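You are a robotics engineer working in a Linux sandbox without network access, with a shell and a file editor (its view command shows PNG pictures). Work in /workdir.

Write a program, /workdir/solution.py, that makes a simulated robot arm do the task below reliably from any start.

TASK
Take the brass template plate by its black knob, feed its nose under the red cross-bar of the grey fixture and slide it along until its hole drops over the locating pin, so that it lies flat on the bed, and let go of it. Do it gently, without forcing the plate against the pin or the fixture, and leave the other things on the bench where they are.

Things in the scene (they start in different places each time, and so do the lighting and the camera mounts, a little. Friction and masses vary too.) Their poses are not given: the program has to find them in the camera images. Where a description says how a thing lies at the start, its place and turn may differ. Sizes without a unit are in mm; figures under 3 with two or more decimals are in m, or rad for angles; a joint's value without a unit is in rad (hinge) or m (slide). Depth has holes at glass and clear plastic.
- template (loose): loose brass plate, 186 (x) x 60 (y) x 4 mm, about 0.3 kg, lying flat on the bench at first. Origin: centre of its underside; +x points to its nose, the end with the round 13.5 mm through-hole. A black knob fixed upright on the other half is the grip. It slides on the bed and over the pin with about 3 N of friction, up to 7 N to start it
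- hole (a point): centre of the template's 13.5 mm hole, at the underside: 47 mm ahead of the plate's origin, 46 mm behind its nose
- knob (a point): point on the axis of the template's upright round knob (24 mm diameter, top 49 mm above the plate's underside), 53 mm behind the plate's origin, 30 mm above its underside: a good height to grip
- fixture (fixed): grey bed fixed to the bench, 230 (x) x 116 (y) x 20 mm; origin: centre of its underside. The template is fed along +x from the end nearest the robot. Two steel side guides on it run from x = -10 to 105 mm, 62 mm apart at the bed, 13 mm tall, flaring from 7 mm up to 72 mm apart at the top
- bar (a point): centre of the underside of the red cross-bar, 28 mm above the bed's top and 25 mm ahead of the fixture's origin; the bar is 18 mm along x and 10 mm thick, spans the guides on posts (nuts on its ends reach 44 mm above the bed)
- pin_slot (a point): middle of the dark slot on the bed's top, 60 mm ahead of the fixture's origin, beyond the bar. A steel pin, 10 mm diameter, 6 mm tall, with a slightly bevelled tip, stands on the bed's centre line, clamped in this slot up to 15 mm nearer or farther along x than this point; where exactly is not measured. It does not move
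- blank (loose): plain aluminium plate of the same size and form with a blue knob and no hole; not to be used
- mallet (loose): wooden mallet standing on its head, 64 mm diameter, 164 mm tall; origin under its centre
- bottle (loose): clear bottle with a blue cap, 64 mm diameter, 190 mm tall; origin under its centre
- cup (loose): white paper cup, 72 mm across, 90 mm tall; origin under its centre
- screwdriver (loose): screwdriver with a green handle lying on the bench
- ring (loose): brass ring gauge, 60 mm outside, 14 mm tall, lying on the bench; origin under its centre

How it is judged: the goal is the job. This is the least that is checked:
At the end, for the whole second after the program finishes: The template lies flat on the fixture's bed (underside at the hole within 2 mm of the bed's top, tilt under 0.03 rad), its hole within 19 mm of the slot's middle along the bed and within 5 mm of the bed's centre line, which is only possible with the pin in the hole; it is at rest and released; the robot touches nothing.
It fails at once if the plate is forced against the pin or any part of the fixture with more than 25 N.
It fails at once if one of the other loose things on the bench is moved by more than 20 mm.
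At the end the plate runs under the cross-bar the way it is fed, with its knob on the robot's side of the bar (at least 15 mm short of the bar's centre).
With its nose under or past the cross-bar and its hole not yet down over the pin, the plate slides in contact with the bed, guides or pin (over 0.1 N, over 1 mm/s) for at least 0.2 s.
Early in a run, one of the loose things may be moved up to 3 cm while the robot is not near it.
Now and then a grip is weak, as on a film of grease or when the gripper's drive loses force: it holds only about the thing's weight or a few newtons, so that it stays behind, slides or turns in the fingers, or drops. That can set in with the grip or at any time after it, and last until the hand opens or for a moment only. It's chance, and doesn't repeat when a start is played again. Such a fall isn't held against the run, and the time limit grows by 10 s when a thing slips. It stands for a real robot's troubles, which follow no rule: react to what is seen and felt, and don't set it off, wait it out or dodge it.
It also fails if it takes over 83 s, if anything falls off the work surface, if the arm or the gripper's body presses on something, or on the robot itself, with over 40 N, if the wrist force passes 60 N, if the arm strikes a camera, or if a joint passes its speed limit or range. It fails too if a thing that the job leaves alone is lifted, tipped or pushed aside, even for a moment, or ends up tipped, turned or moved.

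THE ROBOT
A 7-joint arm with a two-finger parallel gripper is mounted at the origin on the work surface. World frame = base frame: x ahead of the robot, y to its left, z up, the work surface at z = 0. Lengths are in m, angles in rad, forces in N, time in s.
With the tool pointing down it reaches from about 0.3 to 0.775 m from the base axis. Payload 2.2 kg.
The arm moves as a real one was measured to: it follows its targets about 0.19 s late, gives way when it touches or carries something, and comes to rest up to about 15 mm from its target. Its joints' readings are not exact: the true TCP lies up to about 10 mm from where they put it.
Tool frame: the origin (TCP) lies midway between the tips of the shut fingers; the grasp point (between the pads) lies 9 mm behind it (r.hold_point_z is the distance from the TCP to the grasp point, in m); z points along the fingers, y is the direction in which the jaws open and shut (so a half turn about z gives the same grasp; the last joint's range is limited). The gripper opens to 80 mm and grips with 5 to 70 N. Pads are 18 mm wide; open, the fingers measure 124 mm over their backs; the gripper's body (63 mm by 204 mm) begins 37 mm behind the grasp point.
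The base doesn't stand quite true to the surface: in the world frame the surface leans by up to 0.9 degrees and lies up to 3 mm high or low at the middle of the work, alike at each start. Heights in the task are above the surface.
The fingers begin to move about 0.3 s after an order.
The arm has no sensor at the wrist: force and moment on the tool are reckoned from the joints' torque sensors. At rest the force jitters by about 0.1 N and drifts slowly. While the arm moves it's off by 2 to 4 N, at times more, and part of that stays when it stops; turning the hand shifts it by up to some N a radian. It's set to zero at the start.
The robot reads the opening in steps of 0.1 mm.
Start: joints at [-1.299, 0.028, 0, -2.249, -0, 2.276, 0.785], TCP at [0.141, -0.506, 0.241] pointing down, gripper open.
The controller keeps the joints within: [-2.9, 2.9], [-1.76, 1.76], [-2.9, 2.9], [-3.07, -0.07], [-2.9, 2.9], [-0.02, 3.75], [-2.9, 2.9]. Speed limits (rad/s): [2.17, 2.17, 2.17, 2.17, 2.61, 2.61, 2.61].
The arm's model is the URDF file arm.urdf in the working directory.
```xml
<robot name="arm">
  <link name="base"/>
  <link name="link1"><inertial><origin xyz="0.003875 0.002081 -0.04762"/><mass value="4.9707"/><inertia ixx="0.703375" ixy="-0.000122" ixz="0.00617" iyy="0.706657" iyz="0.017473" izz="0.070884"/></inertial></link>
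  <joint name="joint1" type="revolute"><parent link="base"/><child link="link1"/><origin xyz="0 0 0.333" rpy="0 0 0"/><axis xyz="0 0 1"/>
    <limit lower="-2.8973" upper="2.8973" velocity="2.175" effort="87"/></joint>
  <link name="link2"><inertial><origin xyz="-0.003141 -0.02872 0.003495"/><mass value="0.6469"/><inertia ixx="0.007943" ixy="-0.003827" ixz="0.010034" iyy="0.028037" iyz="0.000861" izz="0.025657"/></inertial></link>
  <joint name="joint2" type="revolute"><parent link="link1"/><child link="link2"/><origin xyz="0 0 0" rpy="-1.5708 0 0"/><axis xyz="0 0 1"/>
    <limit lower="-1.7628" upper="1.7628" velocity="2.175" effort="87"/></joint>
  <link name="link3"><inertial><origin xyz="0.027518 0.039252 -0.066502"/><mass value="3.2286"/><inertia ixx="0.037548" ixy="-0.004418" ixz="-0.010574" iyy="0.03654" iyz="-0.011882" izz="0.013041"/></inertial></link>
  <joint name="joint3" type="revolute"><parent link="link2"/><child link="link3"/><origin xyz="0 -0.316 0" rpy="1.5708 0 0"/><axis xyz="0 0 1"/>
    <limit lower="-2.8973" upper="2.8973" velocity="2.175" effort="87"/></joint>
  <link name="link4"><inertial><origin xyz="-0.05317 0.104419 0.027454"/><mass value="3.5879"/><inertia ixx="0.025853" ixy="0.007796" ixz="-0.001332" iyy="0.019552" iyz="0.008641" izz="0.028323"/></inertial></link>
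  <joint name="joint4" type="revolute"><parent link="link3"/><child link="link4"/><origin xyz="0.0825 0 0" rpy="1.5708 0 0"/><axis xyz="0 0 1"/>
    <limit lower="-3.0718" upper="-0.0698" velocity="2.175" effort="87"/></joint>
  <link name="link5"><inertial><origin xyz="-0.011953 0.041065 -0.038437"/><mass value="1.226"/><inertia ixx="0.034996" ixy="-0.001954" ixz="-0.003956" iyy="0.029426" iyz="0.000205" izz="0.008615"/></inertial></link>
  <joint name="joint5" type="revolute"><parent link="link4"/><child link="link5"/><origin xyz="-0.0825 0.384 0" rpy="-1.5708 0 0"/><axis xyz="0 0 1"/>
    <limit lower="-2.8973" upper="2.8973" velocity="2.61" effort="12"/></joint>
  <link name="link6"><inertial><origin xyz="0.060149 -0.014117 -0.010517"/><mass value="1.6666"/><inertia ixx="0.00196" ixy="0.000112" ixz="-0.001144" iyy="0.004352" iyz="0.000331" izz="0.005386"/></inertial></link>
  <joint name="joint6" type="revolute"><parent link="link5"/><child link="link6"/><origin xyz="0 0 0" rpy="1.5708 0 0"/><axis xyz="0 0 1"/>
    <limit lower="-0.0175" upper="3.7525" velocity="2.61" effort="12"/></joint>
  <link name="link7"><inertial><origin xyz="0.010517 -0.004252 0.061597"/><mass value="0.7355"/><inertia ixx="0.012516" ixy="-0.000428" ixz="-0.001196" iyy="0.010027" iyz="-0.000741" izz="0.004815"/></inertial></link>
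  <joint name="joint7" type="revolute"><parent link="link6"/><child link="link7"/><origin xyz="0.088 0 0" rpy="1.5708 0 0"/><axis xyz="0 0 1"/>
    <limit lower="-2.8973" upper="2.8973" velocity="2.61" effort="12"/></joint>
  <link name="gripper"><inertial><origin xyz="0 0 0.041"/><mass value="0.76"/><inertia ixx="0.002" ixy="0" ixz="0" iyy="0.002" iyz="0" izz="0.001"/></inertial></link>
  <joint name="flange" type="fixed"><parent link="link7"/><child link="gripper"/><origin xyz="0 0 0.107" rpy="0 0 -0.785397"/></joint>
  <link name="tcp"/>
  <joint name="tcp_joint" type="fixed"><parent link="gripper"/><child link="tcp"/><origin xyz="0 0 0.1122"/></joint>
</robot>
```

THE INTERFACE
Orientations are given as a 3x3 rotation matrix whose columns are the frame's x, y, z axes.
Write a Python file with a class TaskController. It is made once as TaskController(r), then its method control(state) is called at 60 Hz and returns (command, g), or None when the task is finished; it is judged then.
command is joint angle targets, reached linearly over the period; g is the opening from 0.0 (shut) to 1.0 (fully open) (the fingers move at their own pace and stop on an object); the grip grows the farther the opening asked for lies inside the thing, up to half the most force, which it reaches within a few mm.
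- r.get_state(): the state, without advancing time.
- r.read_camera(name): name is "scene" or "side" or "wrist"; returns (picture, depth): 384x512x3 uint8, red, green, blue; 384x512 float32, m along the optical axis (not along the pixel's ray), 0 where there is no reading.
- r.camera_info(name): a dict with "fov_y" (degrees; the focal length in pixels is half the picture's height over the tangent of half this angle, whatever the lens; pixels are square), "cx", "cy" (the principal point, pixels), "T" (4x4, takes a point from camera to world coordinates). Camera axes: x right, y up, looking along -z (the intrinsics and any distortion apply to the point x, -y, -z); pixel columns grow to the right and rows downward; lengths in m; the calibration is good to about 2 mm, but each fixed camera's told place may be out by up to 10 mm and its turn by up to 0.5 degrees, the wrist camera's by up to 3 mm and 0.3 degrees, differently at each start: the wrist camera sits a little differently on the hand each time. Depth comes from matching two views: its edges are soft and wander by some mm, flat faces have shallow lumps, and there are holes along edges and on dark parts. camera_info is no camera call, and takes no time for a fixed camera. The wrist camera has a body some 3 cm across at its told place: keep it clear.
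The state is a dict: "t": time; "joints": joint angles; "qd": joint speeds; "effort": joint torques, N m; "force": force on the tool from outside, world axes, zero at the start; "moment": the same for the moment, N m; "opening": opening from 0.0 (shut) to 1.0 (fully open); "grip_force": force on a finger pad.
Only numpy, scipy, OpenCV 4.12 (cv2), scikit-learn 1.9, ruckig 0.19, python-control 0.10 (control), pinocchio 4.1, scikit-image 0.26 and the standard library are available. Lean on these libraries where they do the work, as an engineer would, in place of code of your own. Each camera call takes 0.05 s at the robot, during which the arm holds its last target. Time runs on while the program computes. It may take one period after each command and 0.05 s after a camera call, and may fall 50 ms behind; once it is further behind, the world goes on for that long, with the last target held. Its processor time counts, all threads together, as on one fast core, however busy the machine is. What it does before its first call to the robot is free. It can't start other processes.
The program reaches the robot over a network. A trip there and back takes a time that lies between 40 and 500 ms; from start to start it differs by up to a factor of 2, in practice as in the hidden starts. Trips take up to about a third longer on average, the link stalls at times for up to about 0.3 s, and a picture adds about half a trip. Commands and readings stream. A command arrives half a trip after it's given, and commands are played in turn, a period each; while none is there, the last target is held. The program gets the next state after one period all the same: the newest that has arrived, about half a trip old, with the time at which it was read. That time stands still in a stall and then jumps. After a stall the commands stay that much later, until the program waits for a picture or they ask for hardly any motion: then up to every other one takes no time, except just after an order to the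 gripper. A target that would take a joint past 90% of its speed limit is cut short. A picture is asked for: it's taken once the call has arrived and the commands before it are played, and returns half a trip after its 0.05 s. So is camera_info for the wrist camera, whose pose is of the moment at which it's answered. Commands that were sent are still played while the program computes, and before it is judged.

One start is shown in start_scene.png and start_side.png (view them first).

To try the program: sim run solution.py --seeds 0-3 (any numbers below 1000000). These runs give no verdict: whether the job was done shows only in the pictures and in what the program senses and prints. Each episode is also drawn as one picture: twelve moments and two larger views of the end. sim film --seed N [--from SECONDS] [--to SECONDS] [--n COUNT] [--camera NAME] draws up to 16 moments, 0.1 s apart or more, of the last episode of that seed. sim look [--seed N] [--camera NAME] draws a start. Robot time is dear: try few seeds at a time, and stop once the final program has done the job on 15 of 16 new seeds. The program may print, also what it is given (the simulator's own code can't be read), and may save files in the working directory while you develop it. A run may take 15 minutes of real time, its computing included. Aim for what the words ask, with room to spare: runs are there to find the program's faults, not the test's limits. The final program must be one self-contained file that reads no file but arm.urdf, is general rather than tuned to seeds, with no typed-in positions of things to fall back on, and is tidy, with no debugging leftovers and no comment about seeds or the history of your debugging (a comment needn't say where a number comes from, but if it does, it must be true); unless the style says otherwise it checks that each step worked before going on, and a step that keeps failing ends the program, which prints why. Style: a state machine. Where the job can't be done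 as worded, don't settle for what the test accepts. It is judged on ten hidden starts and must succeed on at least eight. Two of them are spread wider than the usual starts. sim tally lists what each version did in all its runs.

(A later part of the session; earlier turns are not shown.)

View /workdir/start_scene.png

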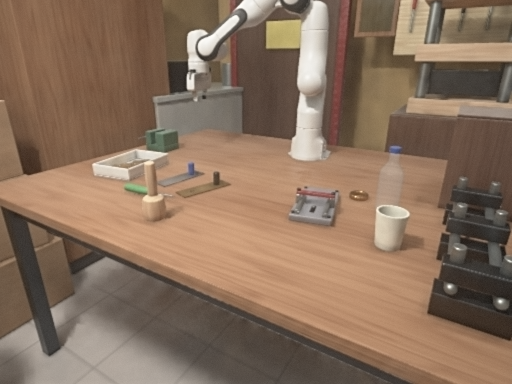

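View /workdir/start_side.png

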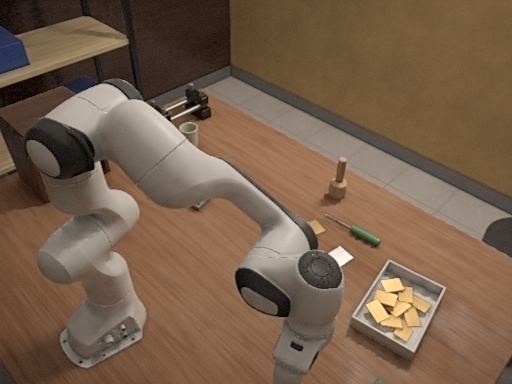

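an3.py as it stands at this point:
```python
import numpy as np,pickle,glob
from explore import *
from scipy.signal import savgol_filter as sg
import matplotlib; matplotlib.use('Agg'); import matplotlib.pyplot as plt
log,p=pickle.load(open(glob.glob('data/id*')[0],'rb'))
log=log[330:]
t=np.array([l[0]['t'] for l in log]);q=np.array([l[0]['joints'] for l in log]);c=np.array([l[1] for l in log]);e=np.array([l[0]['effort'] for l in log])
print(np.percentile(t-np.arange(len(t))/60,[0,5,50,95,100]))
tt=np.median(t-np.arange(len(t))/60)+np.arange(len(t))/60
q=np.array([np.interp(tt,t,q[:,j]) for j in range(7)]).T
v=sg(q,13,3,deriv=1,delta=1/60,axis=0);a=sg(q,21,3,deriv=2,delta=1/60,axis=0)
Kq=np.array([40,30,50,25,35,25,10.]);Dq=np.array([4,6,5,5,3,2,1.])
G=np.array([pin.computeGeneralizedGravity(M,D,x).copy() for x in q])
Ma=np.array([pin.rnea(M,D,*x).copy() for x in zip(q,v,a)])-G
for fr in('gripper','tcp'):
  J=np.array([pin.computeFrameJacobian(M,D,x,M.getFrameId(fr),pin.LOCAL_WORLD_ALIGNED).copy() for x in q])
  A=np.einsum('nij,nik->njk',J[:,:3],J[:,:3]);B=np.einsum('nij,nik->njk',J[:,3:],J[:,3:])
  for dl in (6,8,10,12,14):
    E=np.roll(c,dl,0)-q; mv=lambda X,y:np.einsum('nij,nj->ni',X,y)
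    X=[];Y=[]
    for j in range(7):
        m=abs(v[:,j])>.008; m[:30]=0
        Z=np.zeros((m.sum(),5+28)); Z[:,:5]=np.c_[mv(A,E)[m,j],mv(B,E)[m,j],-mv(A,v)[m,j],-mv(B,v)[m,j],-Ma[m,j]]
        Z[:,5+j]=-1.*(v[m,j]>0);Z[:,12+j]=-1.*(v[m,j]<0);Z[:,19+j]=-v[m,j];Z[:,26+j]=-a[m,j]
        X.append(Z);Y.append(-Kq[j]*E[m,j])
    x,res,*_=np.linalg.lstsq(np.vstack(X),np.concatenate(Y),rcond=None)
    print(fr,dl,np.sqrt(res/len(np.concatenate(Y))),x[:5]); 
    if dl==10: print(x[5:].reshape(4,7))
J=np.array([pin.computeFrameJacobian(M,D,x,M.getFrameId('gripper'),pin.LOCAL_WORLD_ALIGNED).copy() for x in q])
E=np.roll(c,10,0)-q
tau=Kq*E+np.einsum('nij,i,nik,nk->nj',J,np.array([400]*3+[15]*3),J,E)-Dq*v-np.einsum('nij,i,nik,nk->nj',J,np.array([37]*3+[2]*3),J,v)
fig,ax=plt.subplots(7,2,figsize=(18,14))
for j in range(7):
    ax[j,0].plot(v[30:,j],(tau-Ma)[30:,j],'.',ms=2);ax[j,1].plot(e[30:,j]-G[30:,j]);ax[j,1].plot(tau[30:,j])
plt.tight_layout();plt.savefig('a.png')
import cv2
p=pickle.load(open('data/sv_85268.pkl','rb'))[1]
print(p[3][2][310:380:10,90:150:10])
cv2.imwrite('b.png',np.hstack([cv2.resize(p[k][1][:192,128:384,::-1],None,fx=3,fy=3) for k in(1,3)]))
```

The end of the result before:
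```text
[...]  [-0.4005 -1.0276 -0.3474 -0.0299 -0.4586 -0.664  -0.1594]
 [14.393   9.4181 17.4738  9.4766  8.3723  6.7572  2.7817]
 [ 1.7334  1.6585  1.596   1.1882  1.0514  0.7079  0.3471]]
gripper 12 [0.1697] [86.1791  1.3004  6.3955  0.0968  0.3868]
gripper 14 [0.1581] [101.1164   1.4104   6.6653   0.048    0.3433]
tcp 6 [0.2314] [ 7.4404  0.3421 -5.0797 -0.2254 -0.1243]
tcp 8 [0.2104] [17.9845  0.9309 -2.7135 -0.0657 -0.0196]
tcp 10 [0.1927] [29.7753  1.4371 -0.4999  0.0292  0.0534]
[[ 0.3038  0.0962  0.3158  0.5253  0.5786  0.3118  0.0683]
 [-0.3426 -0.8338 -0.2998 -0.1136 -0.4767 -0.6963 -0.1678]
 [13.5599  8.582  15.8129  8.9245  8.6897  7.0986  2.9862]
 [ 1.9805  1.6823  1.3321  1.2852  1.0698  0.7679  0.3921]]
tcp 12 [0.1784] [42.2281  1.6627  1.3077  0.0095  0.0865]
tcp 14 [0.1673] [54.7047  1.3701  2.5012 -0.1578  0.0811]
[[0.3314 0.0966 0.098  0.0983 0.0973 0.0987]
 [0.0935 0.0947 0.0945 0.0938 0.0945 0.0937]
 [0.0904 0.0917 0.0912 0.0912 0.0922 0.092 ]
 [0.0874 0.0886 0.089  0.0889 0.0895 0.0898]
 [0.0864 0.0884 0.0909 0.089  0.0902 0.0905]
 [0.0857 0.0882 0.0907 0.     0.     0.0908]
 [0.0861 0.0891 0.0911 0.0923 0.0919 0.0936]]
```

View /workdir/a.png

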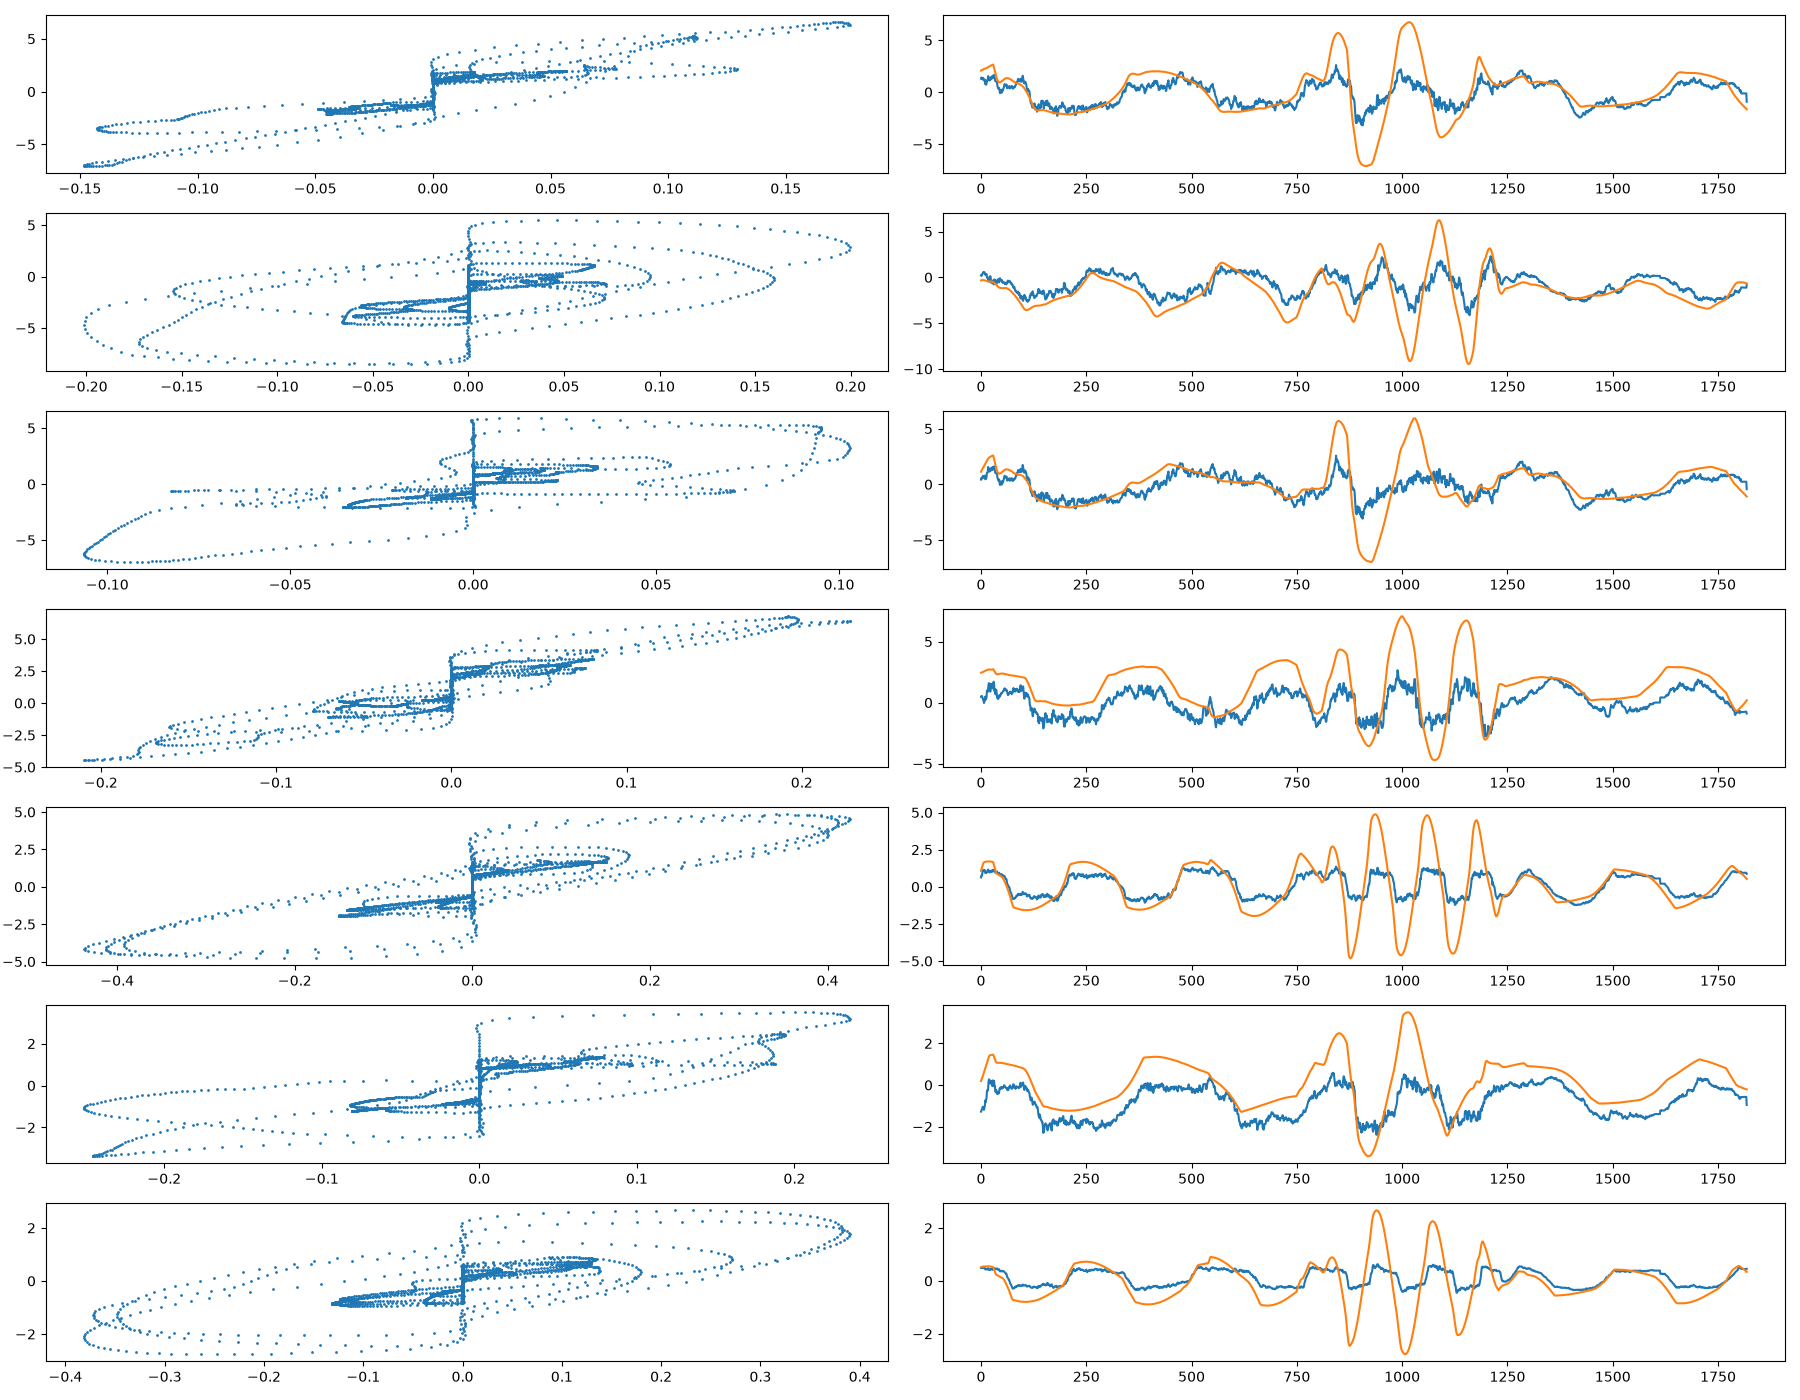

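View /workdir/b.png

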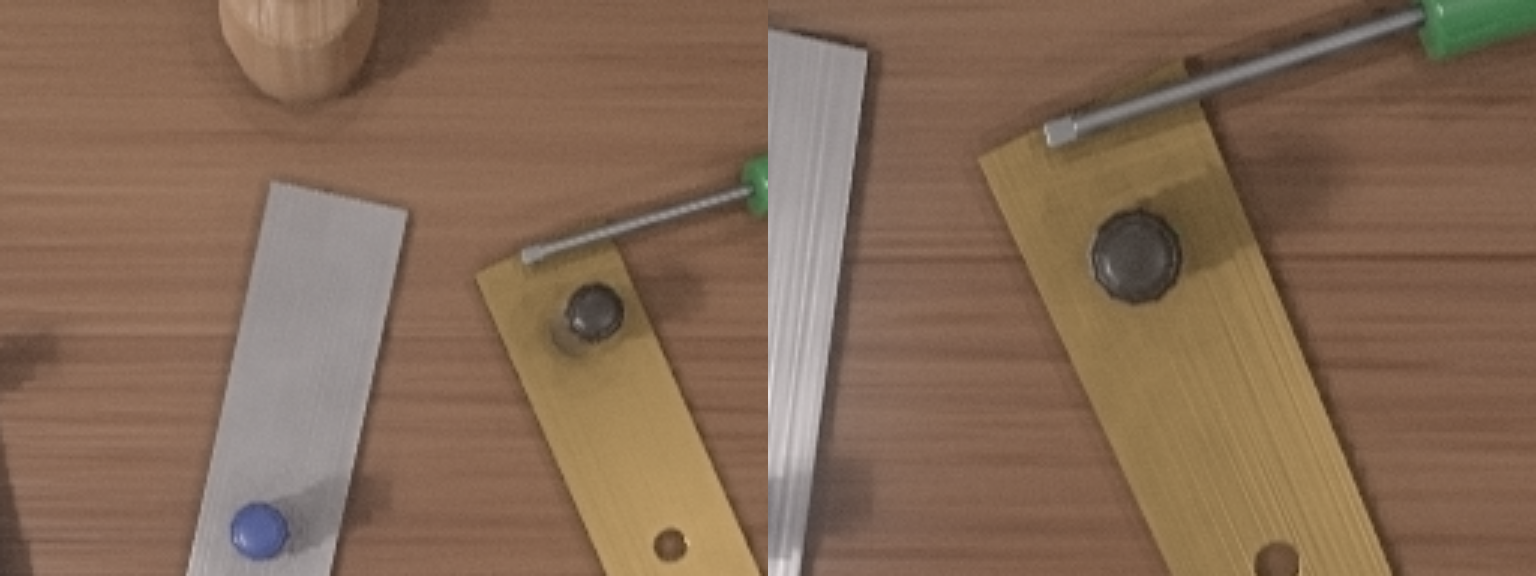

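```bash
cd /workdir; sed -i 's/for dl in (6,8,10,12,14)/for dl in (14,16,18,19,20,21,22,24,26)/; s/if dl==10/if dl in(20,22)/; s/E=np.roll(c,10,0)-q/E=np.roll(c,20,0)-q/' an3.py; cat >> an3.py <<'EOF'
d=t-np.arange(len(t))/60; print(d[::40])
EOF
python an3.py
```

View /workdir/a.png

```text
[6.475  6.6667 6.6833 6.6834 6.6917]
gripper 14 [0.1581] [101.1164   1.4104   6.6653   0.048    0.3433]
gripper 16 [0.1502] [105.7229   1.239    4.3152  -0.0612   0.2326]
gripper 18 [0.1453] [100.8791   0.9363   0.308   -0.1718   0.1071]
gripper 19 [0.1436] [96.1454  0.7959 -1.9097 -0.2136  0.0532]
gripper 20 [0.1424] [90.6091  0.6769 -4.0931 -0.2451  0.0095]
[[ 0.3566 -0.1372  0.3056  0.7434  0.5186  0.3057  0.0387]
 [-0.3827 -1.0216 -0.318  -0.0019 -0.4058 -0.6269 -0.1324]
 [ 9.7371  7.728  10.003   6.9763  3.8447  3.1303  1.6427]
 [ 0.573   0.9586  0.5288  0.175  -0.004  -0.0104  0.0141]]
gripper 21 [0.1416] [84.7162  0.5769 -6.1567 -0.2683 -0.023 ]
gripper 22 [0.141] [78.7778  0.4894 -8.0518 -0.2853 -0.044 ]
[[ 0.3456 -0.1393  0.2885  0.7017  0.5061  0.2911  0.0338]
 [-0.3649 -0.9372 -0.2983 -0.0268 -0.3939 -0.6246 -0.1263]
 [ 8.7808  7.111   8.5017  6.3651  2.709   2.3233  1.3152]
 [ 0.4006  0.8116  0.4146  0.0224 -0.1224 -0.0949 -0.0238]]
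gripper 24 [0.1407] [ 67.2282   0.3202 -11.2732  -0.3071  -0.0549]
gripper 26 [0.1416] [ 55.6476   0.1017 -13.722   -0.3166  -0.0332]
tcp 14 [0.1673] [54.7047  1.3701  2.5012 -0.1578  0.0811]
tcp 16 [0.1587] [66.1877  0.534   2.845  -0.4261  0.0484]
tcp 18 [0.1523] [73.3487 -0.3778  1.8206 -0.6477 -0.0011]
tcp 19 [0.15] [73.9784 -0.6847  0.705  -0.7048 -0.0286]
tcp 20 [0.1482] [72.5311 -0.8721 -0.7074 -0.7283 -0.0543]
[[ 0.3206 -0.1185  0.3165  0.7138  0.516   0.3045  0.0233]
 [-0.3621 -0.904  -0.2823 -0.0687 -0.4017 -0.6486 -0.1082]
 [ 8.736   6.3454  8.268   6.3478  4.3794  3.6312  2.0911]
 [ 0.7742  0.9072  0.2977  0.324  -0.0303  0.0459  0.0564]]
tcp 21 [0.147] [69.4614 -0.9719 -2.2661 -0.7286 -0.0752]
tcp 22 [0.1462] [65.363  -1.0241 -3.833  -0.7158 -0.089 ]
[[ 0.314  -0.1262  0.3005  0.6856  0.5031  0.2892  0.0192]
 [-0.35   -0.847  -0.2693 -0.0828 -0.3893 -0.6418 -0.1029]
 [ 7.7635  5.7519  6.844   5.7902  3.2513  2.8428  1.7602]
 [ 0.5891  0.7673  0.1829  0.1514 -0.1465 -0.0401  0.0264]]
tcp 24 [0.1455] [55.938  -1.1049 -6.6561 -0.6742 -0.0918]
tcp 26 [0.146] [46.1583 -1.2661 -8.856  -0.6234 -0.0655]
[[0.3314 0.0966 0.098  0.0983 0.0973 0.0987]
 [0.0935 0.0947 0.0945 0.0938 0.0945 0.0937]
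 [0.0904 0.0917 0.0912 0.0912 0.0922 0.092 ]
 [0.0874 0.0886 0.089  0.0889 0.0895 0.0898]
 [0.0864 0.0884 0.0909 0.089  0.0902 0.0905]
 [0.0857 0.0882 0.0907 0.     0.     0.0908]
 [0.0861 0.0891 0.0911 0.0923 0.0919 0.0936]]
[6.6833 6.6833 6.6834 6.6833 6.6666 6.6917 6.6833 6.675  6.675  6.6833 6.6833 6.6834 6.675  6.6666 6.65   6.6833 6.675  6.675  6.6833 6.675  6.6834
 6.6833 6.6833 6.6834 6.6833 6.6833 6.6834 6.6833 6.6833 6.6834 6.6833 6.675  6.6834 6.6833 6.6666 6.6834 6.6833 6.6833 6.6834 6.6833 6.6833 6.5084
 6.6833 6.6833 6.675  6.6833 6.6   ]
```

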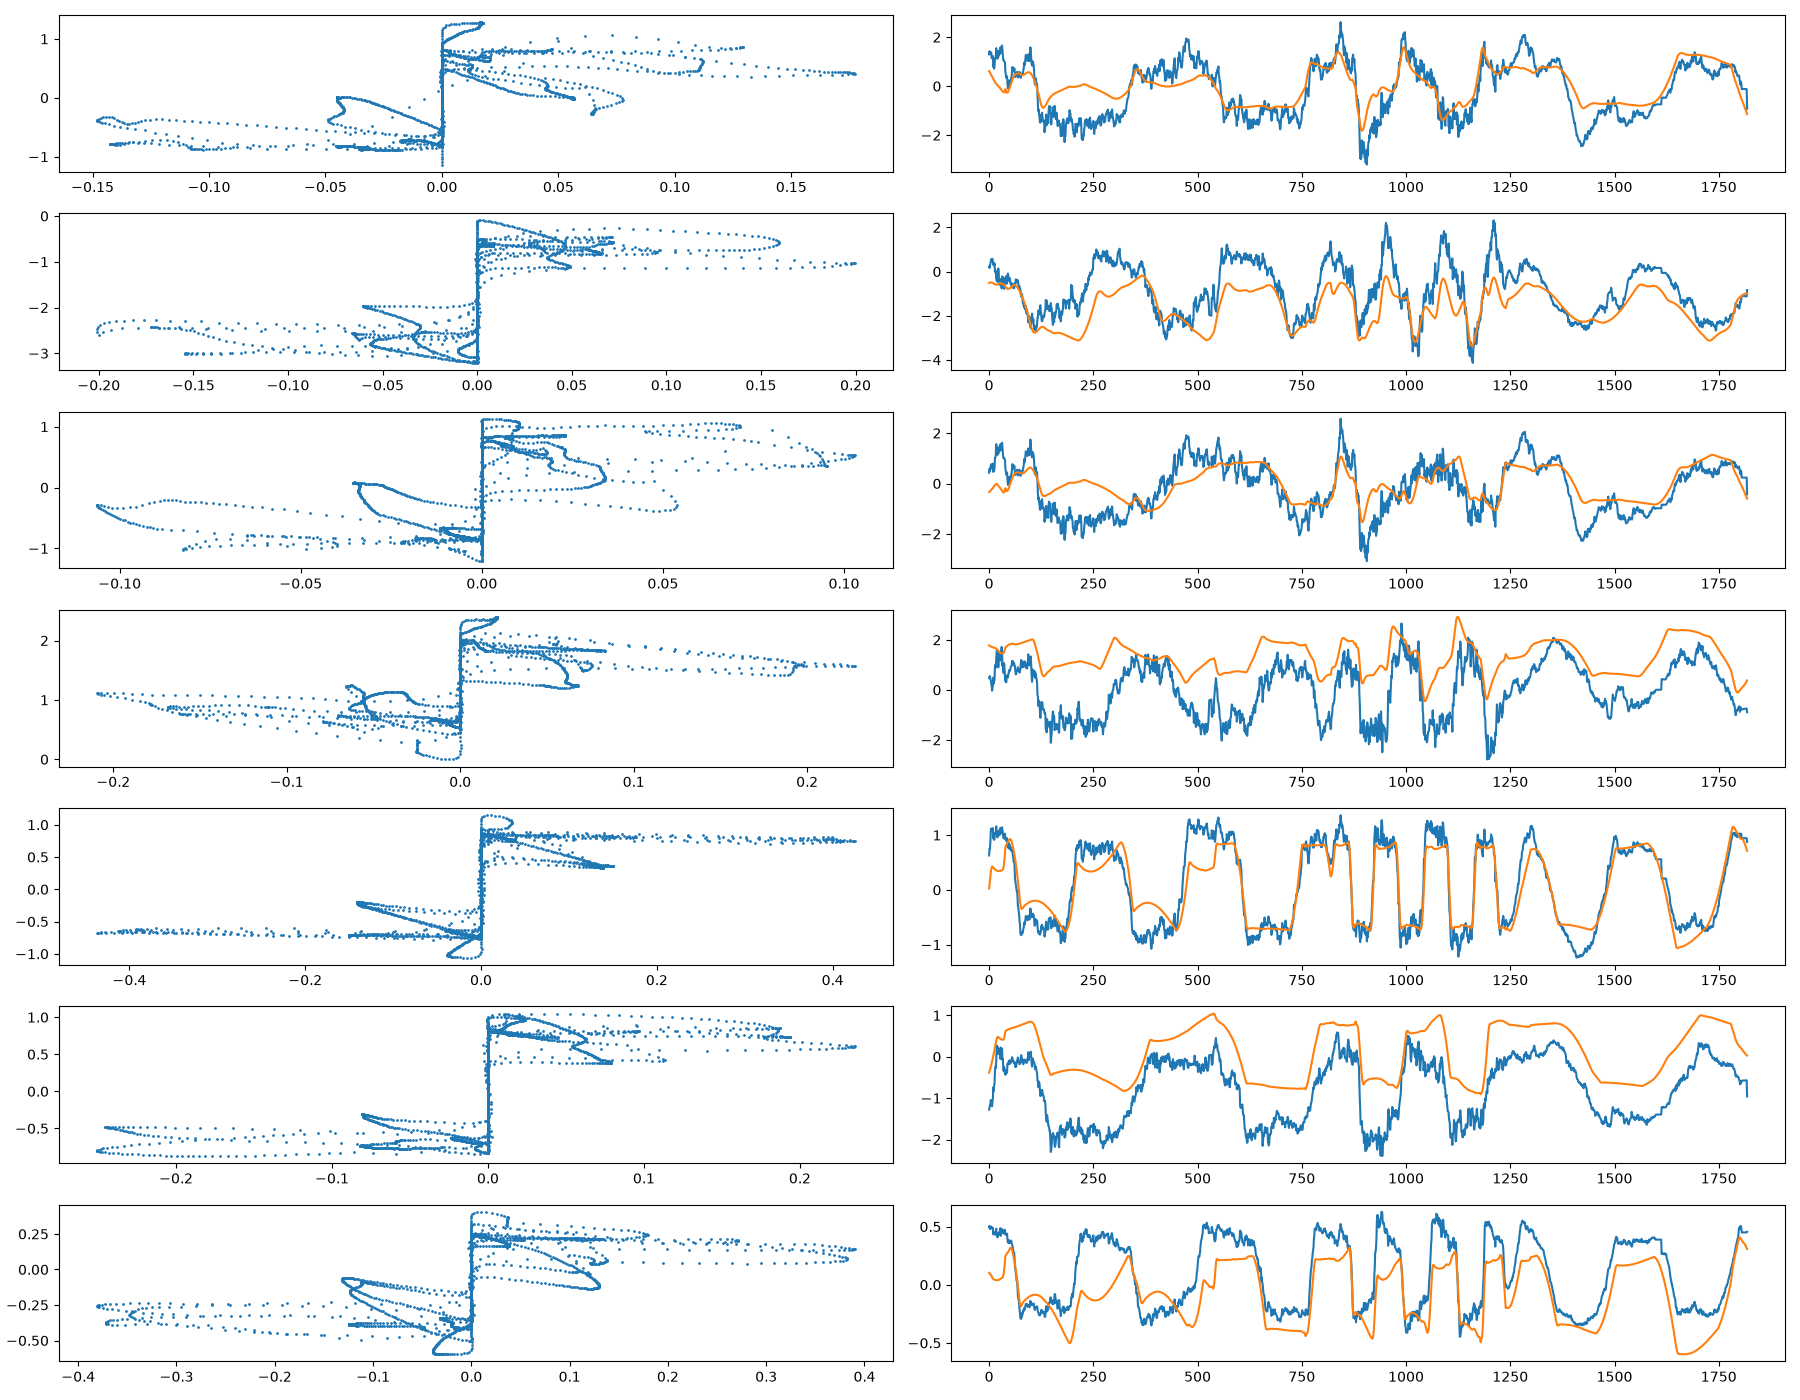

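```bash
cd /workdir; cat > an4.py <<'EOF'
exec(open('an3.py').read().split("for fr in")[0])
from scipy.ndimage import uniform_filter1d as uf, median_filter as mf
for fr in ('gripper','tcp'):
  J=np.array([pin.computeFrameJacobian(M,D,x,M.getFrameId(fr),pin.LOCAL_WORLD_ALIGNED).copy() for x in q])
  A=np.einsum('nij,nik->njk',J[:,:3],J[:,:3]);B=np.einsum('nij,nik->njk',J[:,3:],J[:,3:]); mv=lambda X,y:np.einsum('nij,nj->ni',X,y)
  N=np.arange(len(q)); dls=np.arange(8,34,.25)
  sh=lambda dl:np.array([np.interp(N-dl,N,c[:,j]) for j in range(7)]).T
  x=np.r_[400,15,37,2,1, .8,-.6,.9,1.85,.83,.8,.21, -.85,-2.6,-.9,.7,-.73,-.7,-.4,Dq,np.zeros(7)]
  m=abs(v)>.008; m[:40]=0
  def des(E):
    Z=np.zeros((len(q),7,33)); Z[...,:5]=np.dstack([mv(A,E),mv(B,E),-mv(A,v),-mv(B,v),-Ma])
    for j in range(7): Z[:,j,5+j]=-1.*(v[:,j]>0);Z[:,j,12+j]=-1.*(v[:,j]<0);Z[:,j,19+j]=-v[:,j];Z[:,j,26+j]=-a[:,j]
    return Z,-Kq*E
  for it in range(4):
    C=[]
    for dl in dls:
        Z,Y=des(sh(dl)-q); C.append(uf((((Z@x-Y)*m)**2).sum(1),9))
    dl=mf(dls[np.argmin(C,0)],31); Z,Y=des(sh(dl)-q); w=np.ones(m.sum())
    for k in range(6):
        x=np.linalg.lstsq(Z[m]*w[:,None],Y[m]*w,rcond=None)[0]; r=Z[m]@x-Y[m]; w=1/np.sqrt(1+(r/.05)**2)
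    print(fr,np.median(abs(r)),r.std(),x[:5])
  print(x[5:].reshape(4,7),dl[::60])
EOF
python an4.py
```

```text
[6.475  6.6667 6.6833 6.6834 6.6917]
gripper 0.021037899715581232 0.04710652637601638 [382.5935  12.8514  32.0369   1.6026   0.9064]
gripper 0.016114947542608227 0.04049753491657871 [387.5297  12.776   32.7257   1.5379   0.906 ]
gripper 0.013623713185935582 0.03699311921147853 [388.3104  12.7673  32.6339   1.5153   0.9203]
gripper 0.012725447849153526 0.03646558785479666 [387.7202  12.737   32.449    1.4992   0.9087]
[[ 0.8012 -0.5796  0.7605  1.946   0.817   0.7674  0.2086]
 [-0.8744 -2.7209 -0.8358  0.5015 -0.697  -0.6971 -0.3603]
 [ 5.3335  6.6139  5.8597  5.0612  3.5663  2.3925  1.3014]
 [ 0.2535  0.3091  0.0774  0.0075  0.0006 -0.0437  0.0159]] [ 8.   16.   15.75 15.75 16.   16.   16.   16.   15.75 15.75 19.25 19.25 19.5  19.25 20.   19.75 19.5  19.5  19.5  19.5  19.5  19.5  17.75 29.75
 17.5  17.5  17.   16.   28.   27.5  27.  ]
tcp 0.04819426329356158 0.12478637653520641 [175.2682   4.1547  12.7671   0.259    0.2692]
tcp 0.040540612770920914 0.11686642925812919 [166.7398   4.0546  11.6046   0.1818   0.2339]
tcp 0.03813615260206388 0.11484823911264054 [163.4138   4.0878  11.0449   0.1603   0.2364]
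tcp 0.038352488450999644 0.11256937715563803 [159.0963   4.1227  10.1848   0.1351   0.2131]
[[ 0.4341 -0.1895  0.3917  1.1415  0.7146  0.5518  0.1076]
 [-0.4322 -1.4793 -0.3752  0.0236 -0.554  -0.7628 -0.206 ]
 [ 6.0243  4.8881  5.8621  4.6139  3.7178  2.7084  1.6603]
 [ 0.6651  0.6923  0.3375  0.3337 -0.0541 -0.0402  0.0108]] [ 8.   17.25 16.   17.75 16.5  15.5  18.25 16.75 15.75 17.25 18.75 21.75 21.5  18.5  20.   20.5  20.25 20.25 20.25 20.5  19.5  20.   19.5  32.75
 19.25 20.75 14.   13.   29.5  23.5  29.  ]
```

```bash
cd /workdir; cat > an5.py <<'EOF'
import cv2,numpy as np,pickle,glob
exec(open('an1.py').read().split('out=[]')[0])
import matplotlib; matplotlib.use('Agg'); import matplotlib.pyplot as plt
rows=[]
for f in sorted(glob.glob('data/*.pkl')):
    p=pickle.load(open(f,'rb'))[1]
    n,im,d,ci,st=p[0]; P=cloud(d,ci); hsv=cv2.cvtColor(im,cv2.COLOR_RGB2HSV).astype(int); H,S,V=hsv.transpose(2,0,1)
    ok=(d>0)&(P[...,0]>.2)&(P[...,0]<1)&(abs(P[...,1])<.6)
    red=ok&((H<5)|(H>170))&(S>90)&(P[...,2]>.03)&(P[...,2]<.08)
    cap=ok&(H>100)&(H<125)&(S>90)&(P[...,2]>.14)
    mal=ok&(P[...,2]>.1)&(P[...,2]<.18)&(P[...,1]<.2)
    cup=ok&(P[...,2]>.05)&(P[...,2]<.1)&(P[...,1]>.3)&(S<60)&(V>120)
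    print(f,[(m.sum(),np.median(P[m],0).round(3)) for m in(red,cap,mal,cup)])
    if 'sv' in f:
        r=[]
        for k in(1,2,3):
            im=cv2.GaussianBlur(p[k][1],(3,3),0); hsv=cv2.cvtColor(im,cv2.COLOR_RGB2HSV); H,S=hsv[...,0].astype(int),hsv[...,1]
            x=cv2.applyColorMap(np.clip(((H+10)%180)*255/50,0,255).astype('u1'),cv2.COLORMAP_TURBO); x[S<50]=0; r.append(x)
        rows.append(np.hstack([r[0],r[2]]))
cv2.imwrite('a.png',np.vstack([np.hstack(rows[i:i+2]) for i in range(0,8,2)]))
EOF
python an5.py
```

View /workdir/a.png

```text
data/ex_0.pkl [(np.int64(122), array([0.569, 0.181, 0.053])), (np.int64(15), array([0.396, 0.477, 0.183])), (np.int64(180), array([ 0.818, -0.07 ,  0.132])), (np.int64(629), array([0.596, 0.489, 0.075]))]
data/ex_1.pkl [(np.int64(94), array([0.657, 0.143, 0.048])), (np.int64(12), array([0.431, 0.456, 0.18 ])), (np.int64(173), array([ 0.766, -0.066,  0.125])), (np.int64(402), array([0.648, 0.416, 0.079]))]
data/ex_2.pkl [(np.int64(80), array([0.576, 0.019, 0.048])), (np.int64(16), array([0.457, 0.466, 0.183])), (np.int64(151), array([ 0.794, -0.089,  0.124])), (np.int64(458), array([0.605, 0.444, 0.074]))]
data/id_66314.pkl [(np.int64(59), array([0.683, 0.064, 0.063])), (np.int64(0), array([nan, nan, nan])), (np.int64(214), array([ 0.818, -0.137,  0.134])), (np.int64(197), array([0.658, 0.497, 0.093]))]
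data/sv_12246.pkl [(np.int64(24), array([0.567, 0.089, 0.054])), (np.int64(9), array([0.436, 0.47 , 0.189])), (np.int64(191), array([ 0.752, -0.112,  0.129])), (np.int64(413), array([0.6  , 0.397, 0.08 ]))]
data/sv_35993.pkl [(np.int64(89), array([0.604, 0.116, 0.051])), (np.int64(17), array([0.485, 0.473, 0.177])), (np.int64(184), array([ 0.804, -0.073,  0.13 ])), (np.int64(646), array([0.65 , 0.464, 0.071]))]
data/sv_40722.pkl [(np.int64(5), array([0.623, 0.205, 0.055])), (np.int64(0), array([nan, nan, nan])), (np.int64(198), array([ 0.763, -0.096,  0.129])), (np.int64(274), array([0.637, 0.445, 0.082]))]
data/sv_42883.pkl [(np.int64(73), array([0.549, 0.312, 0.051])), (np.int64(0), array([nan, nan, nan])), (np.int64(192), array([ 0.791, -0.115,  0.13 ])), (np.int64(316), array([0.655, 0.452, 0.076]))]
data/sv_45116.pkl [(np.int64(92), array([0.624, 0.127, 0.062])), (np.int64(18), array([0.403, 0.486, 0.193])), (np.int64(213), array([ 0.802, -0.071,  0.134])), (np.int64(333), array([0.572, 0.439, 0.087]))]
data/sv_70586.pkl [(np.int64(154), array([0.619, 0.106, 0.057])), (np.int64(15), array([0.4  , 0.451, 0.191])), (np.int64(206), array([ 0.77 , -0.067,  0.13 ])), (np.int64(723), array([0.607, 0.436, 0.079]))]
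data/sv_85268.pkl [(np.int64(100), array([0.601, 0.139, 0.053])), (np.int64(6), array([0.422, 0.402, 0.186])), (np.int64(185), array([ 0.771, -0.065,  0.127])), (np.int64(454), array([0.582, 0.485, 0.08 ]))]
data/sv_97682.pkl [(np.int64(25), array([0.653, 0.034, 0.055])), (np.int64(0), array([nan, nan, nan])), (np.int64(211), array([ 0.812, -0.022,  0.128])), (np.int64(174), array([0.606, 0.483, 0.087]))]
numpy/_core/fromnumeric.py:3860: RuntimeWarning: Mean of empty slice.
  return _methods._mean(a, axis=axis, dtype=dtype,
numpy/_core/_methods.py:136: RuntimeWarning: invalid value encountered in divide
  ret = um.true_divide(
```

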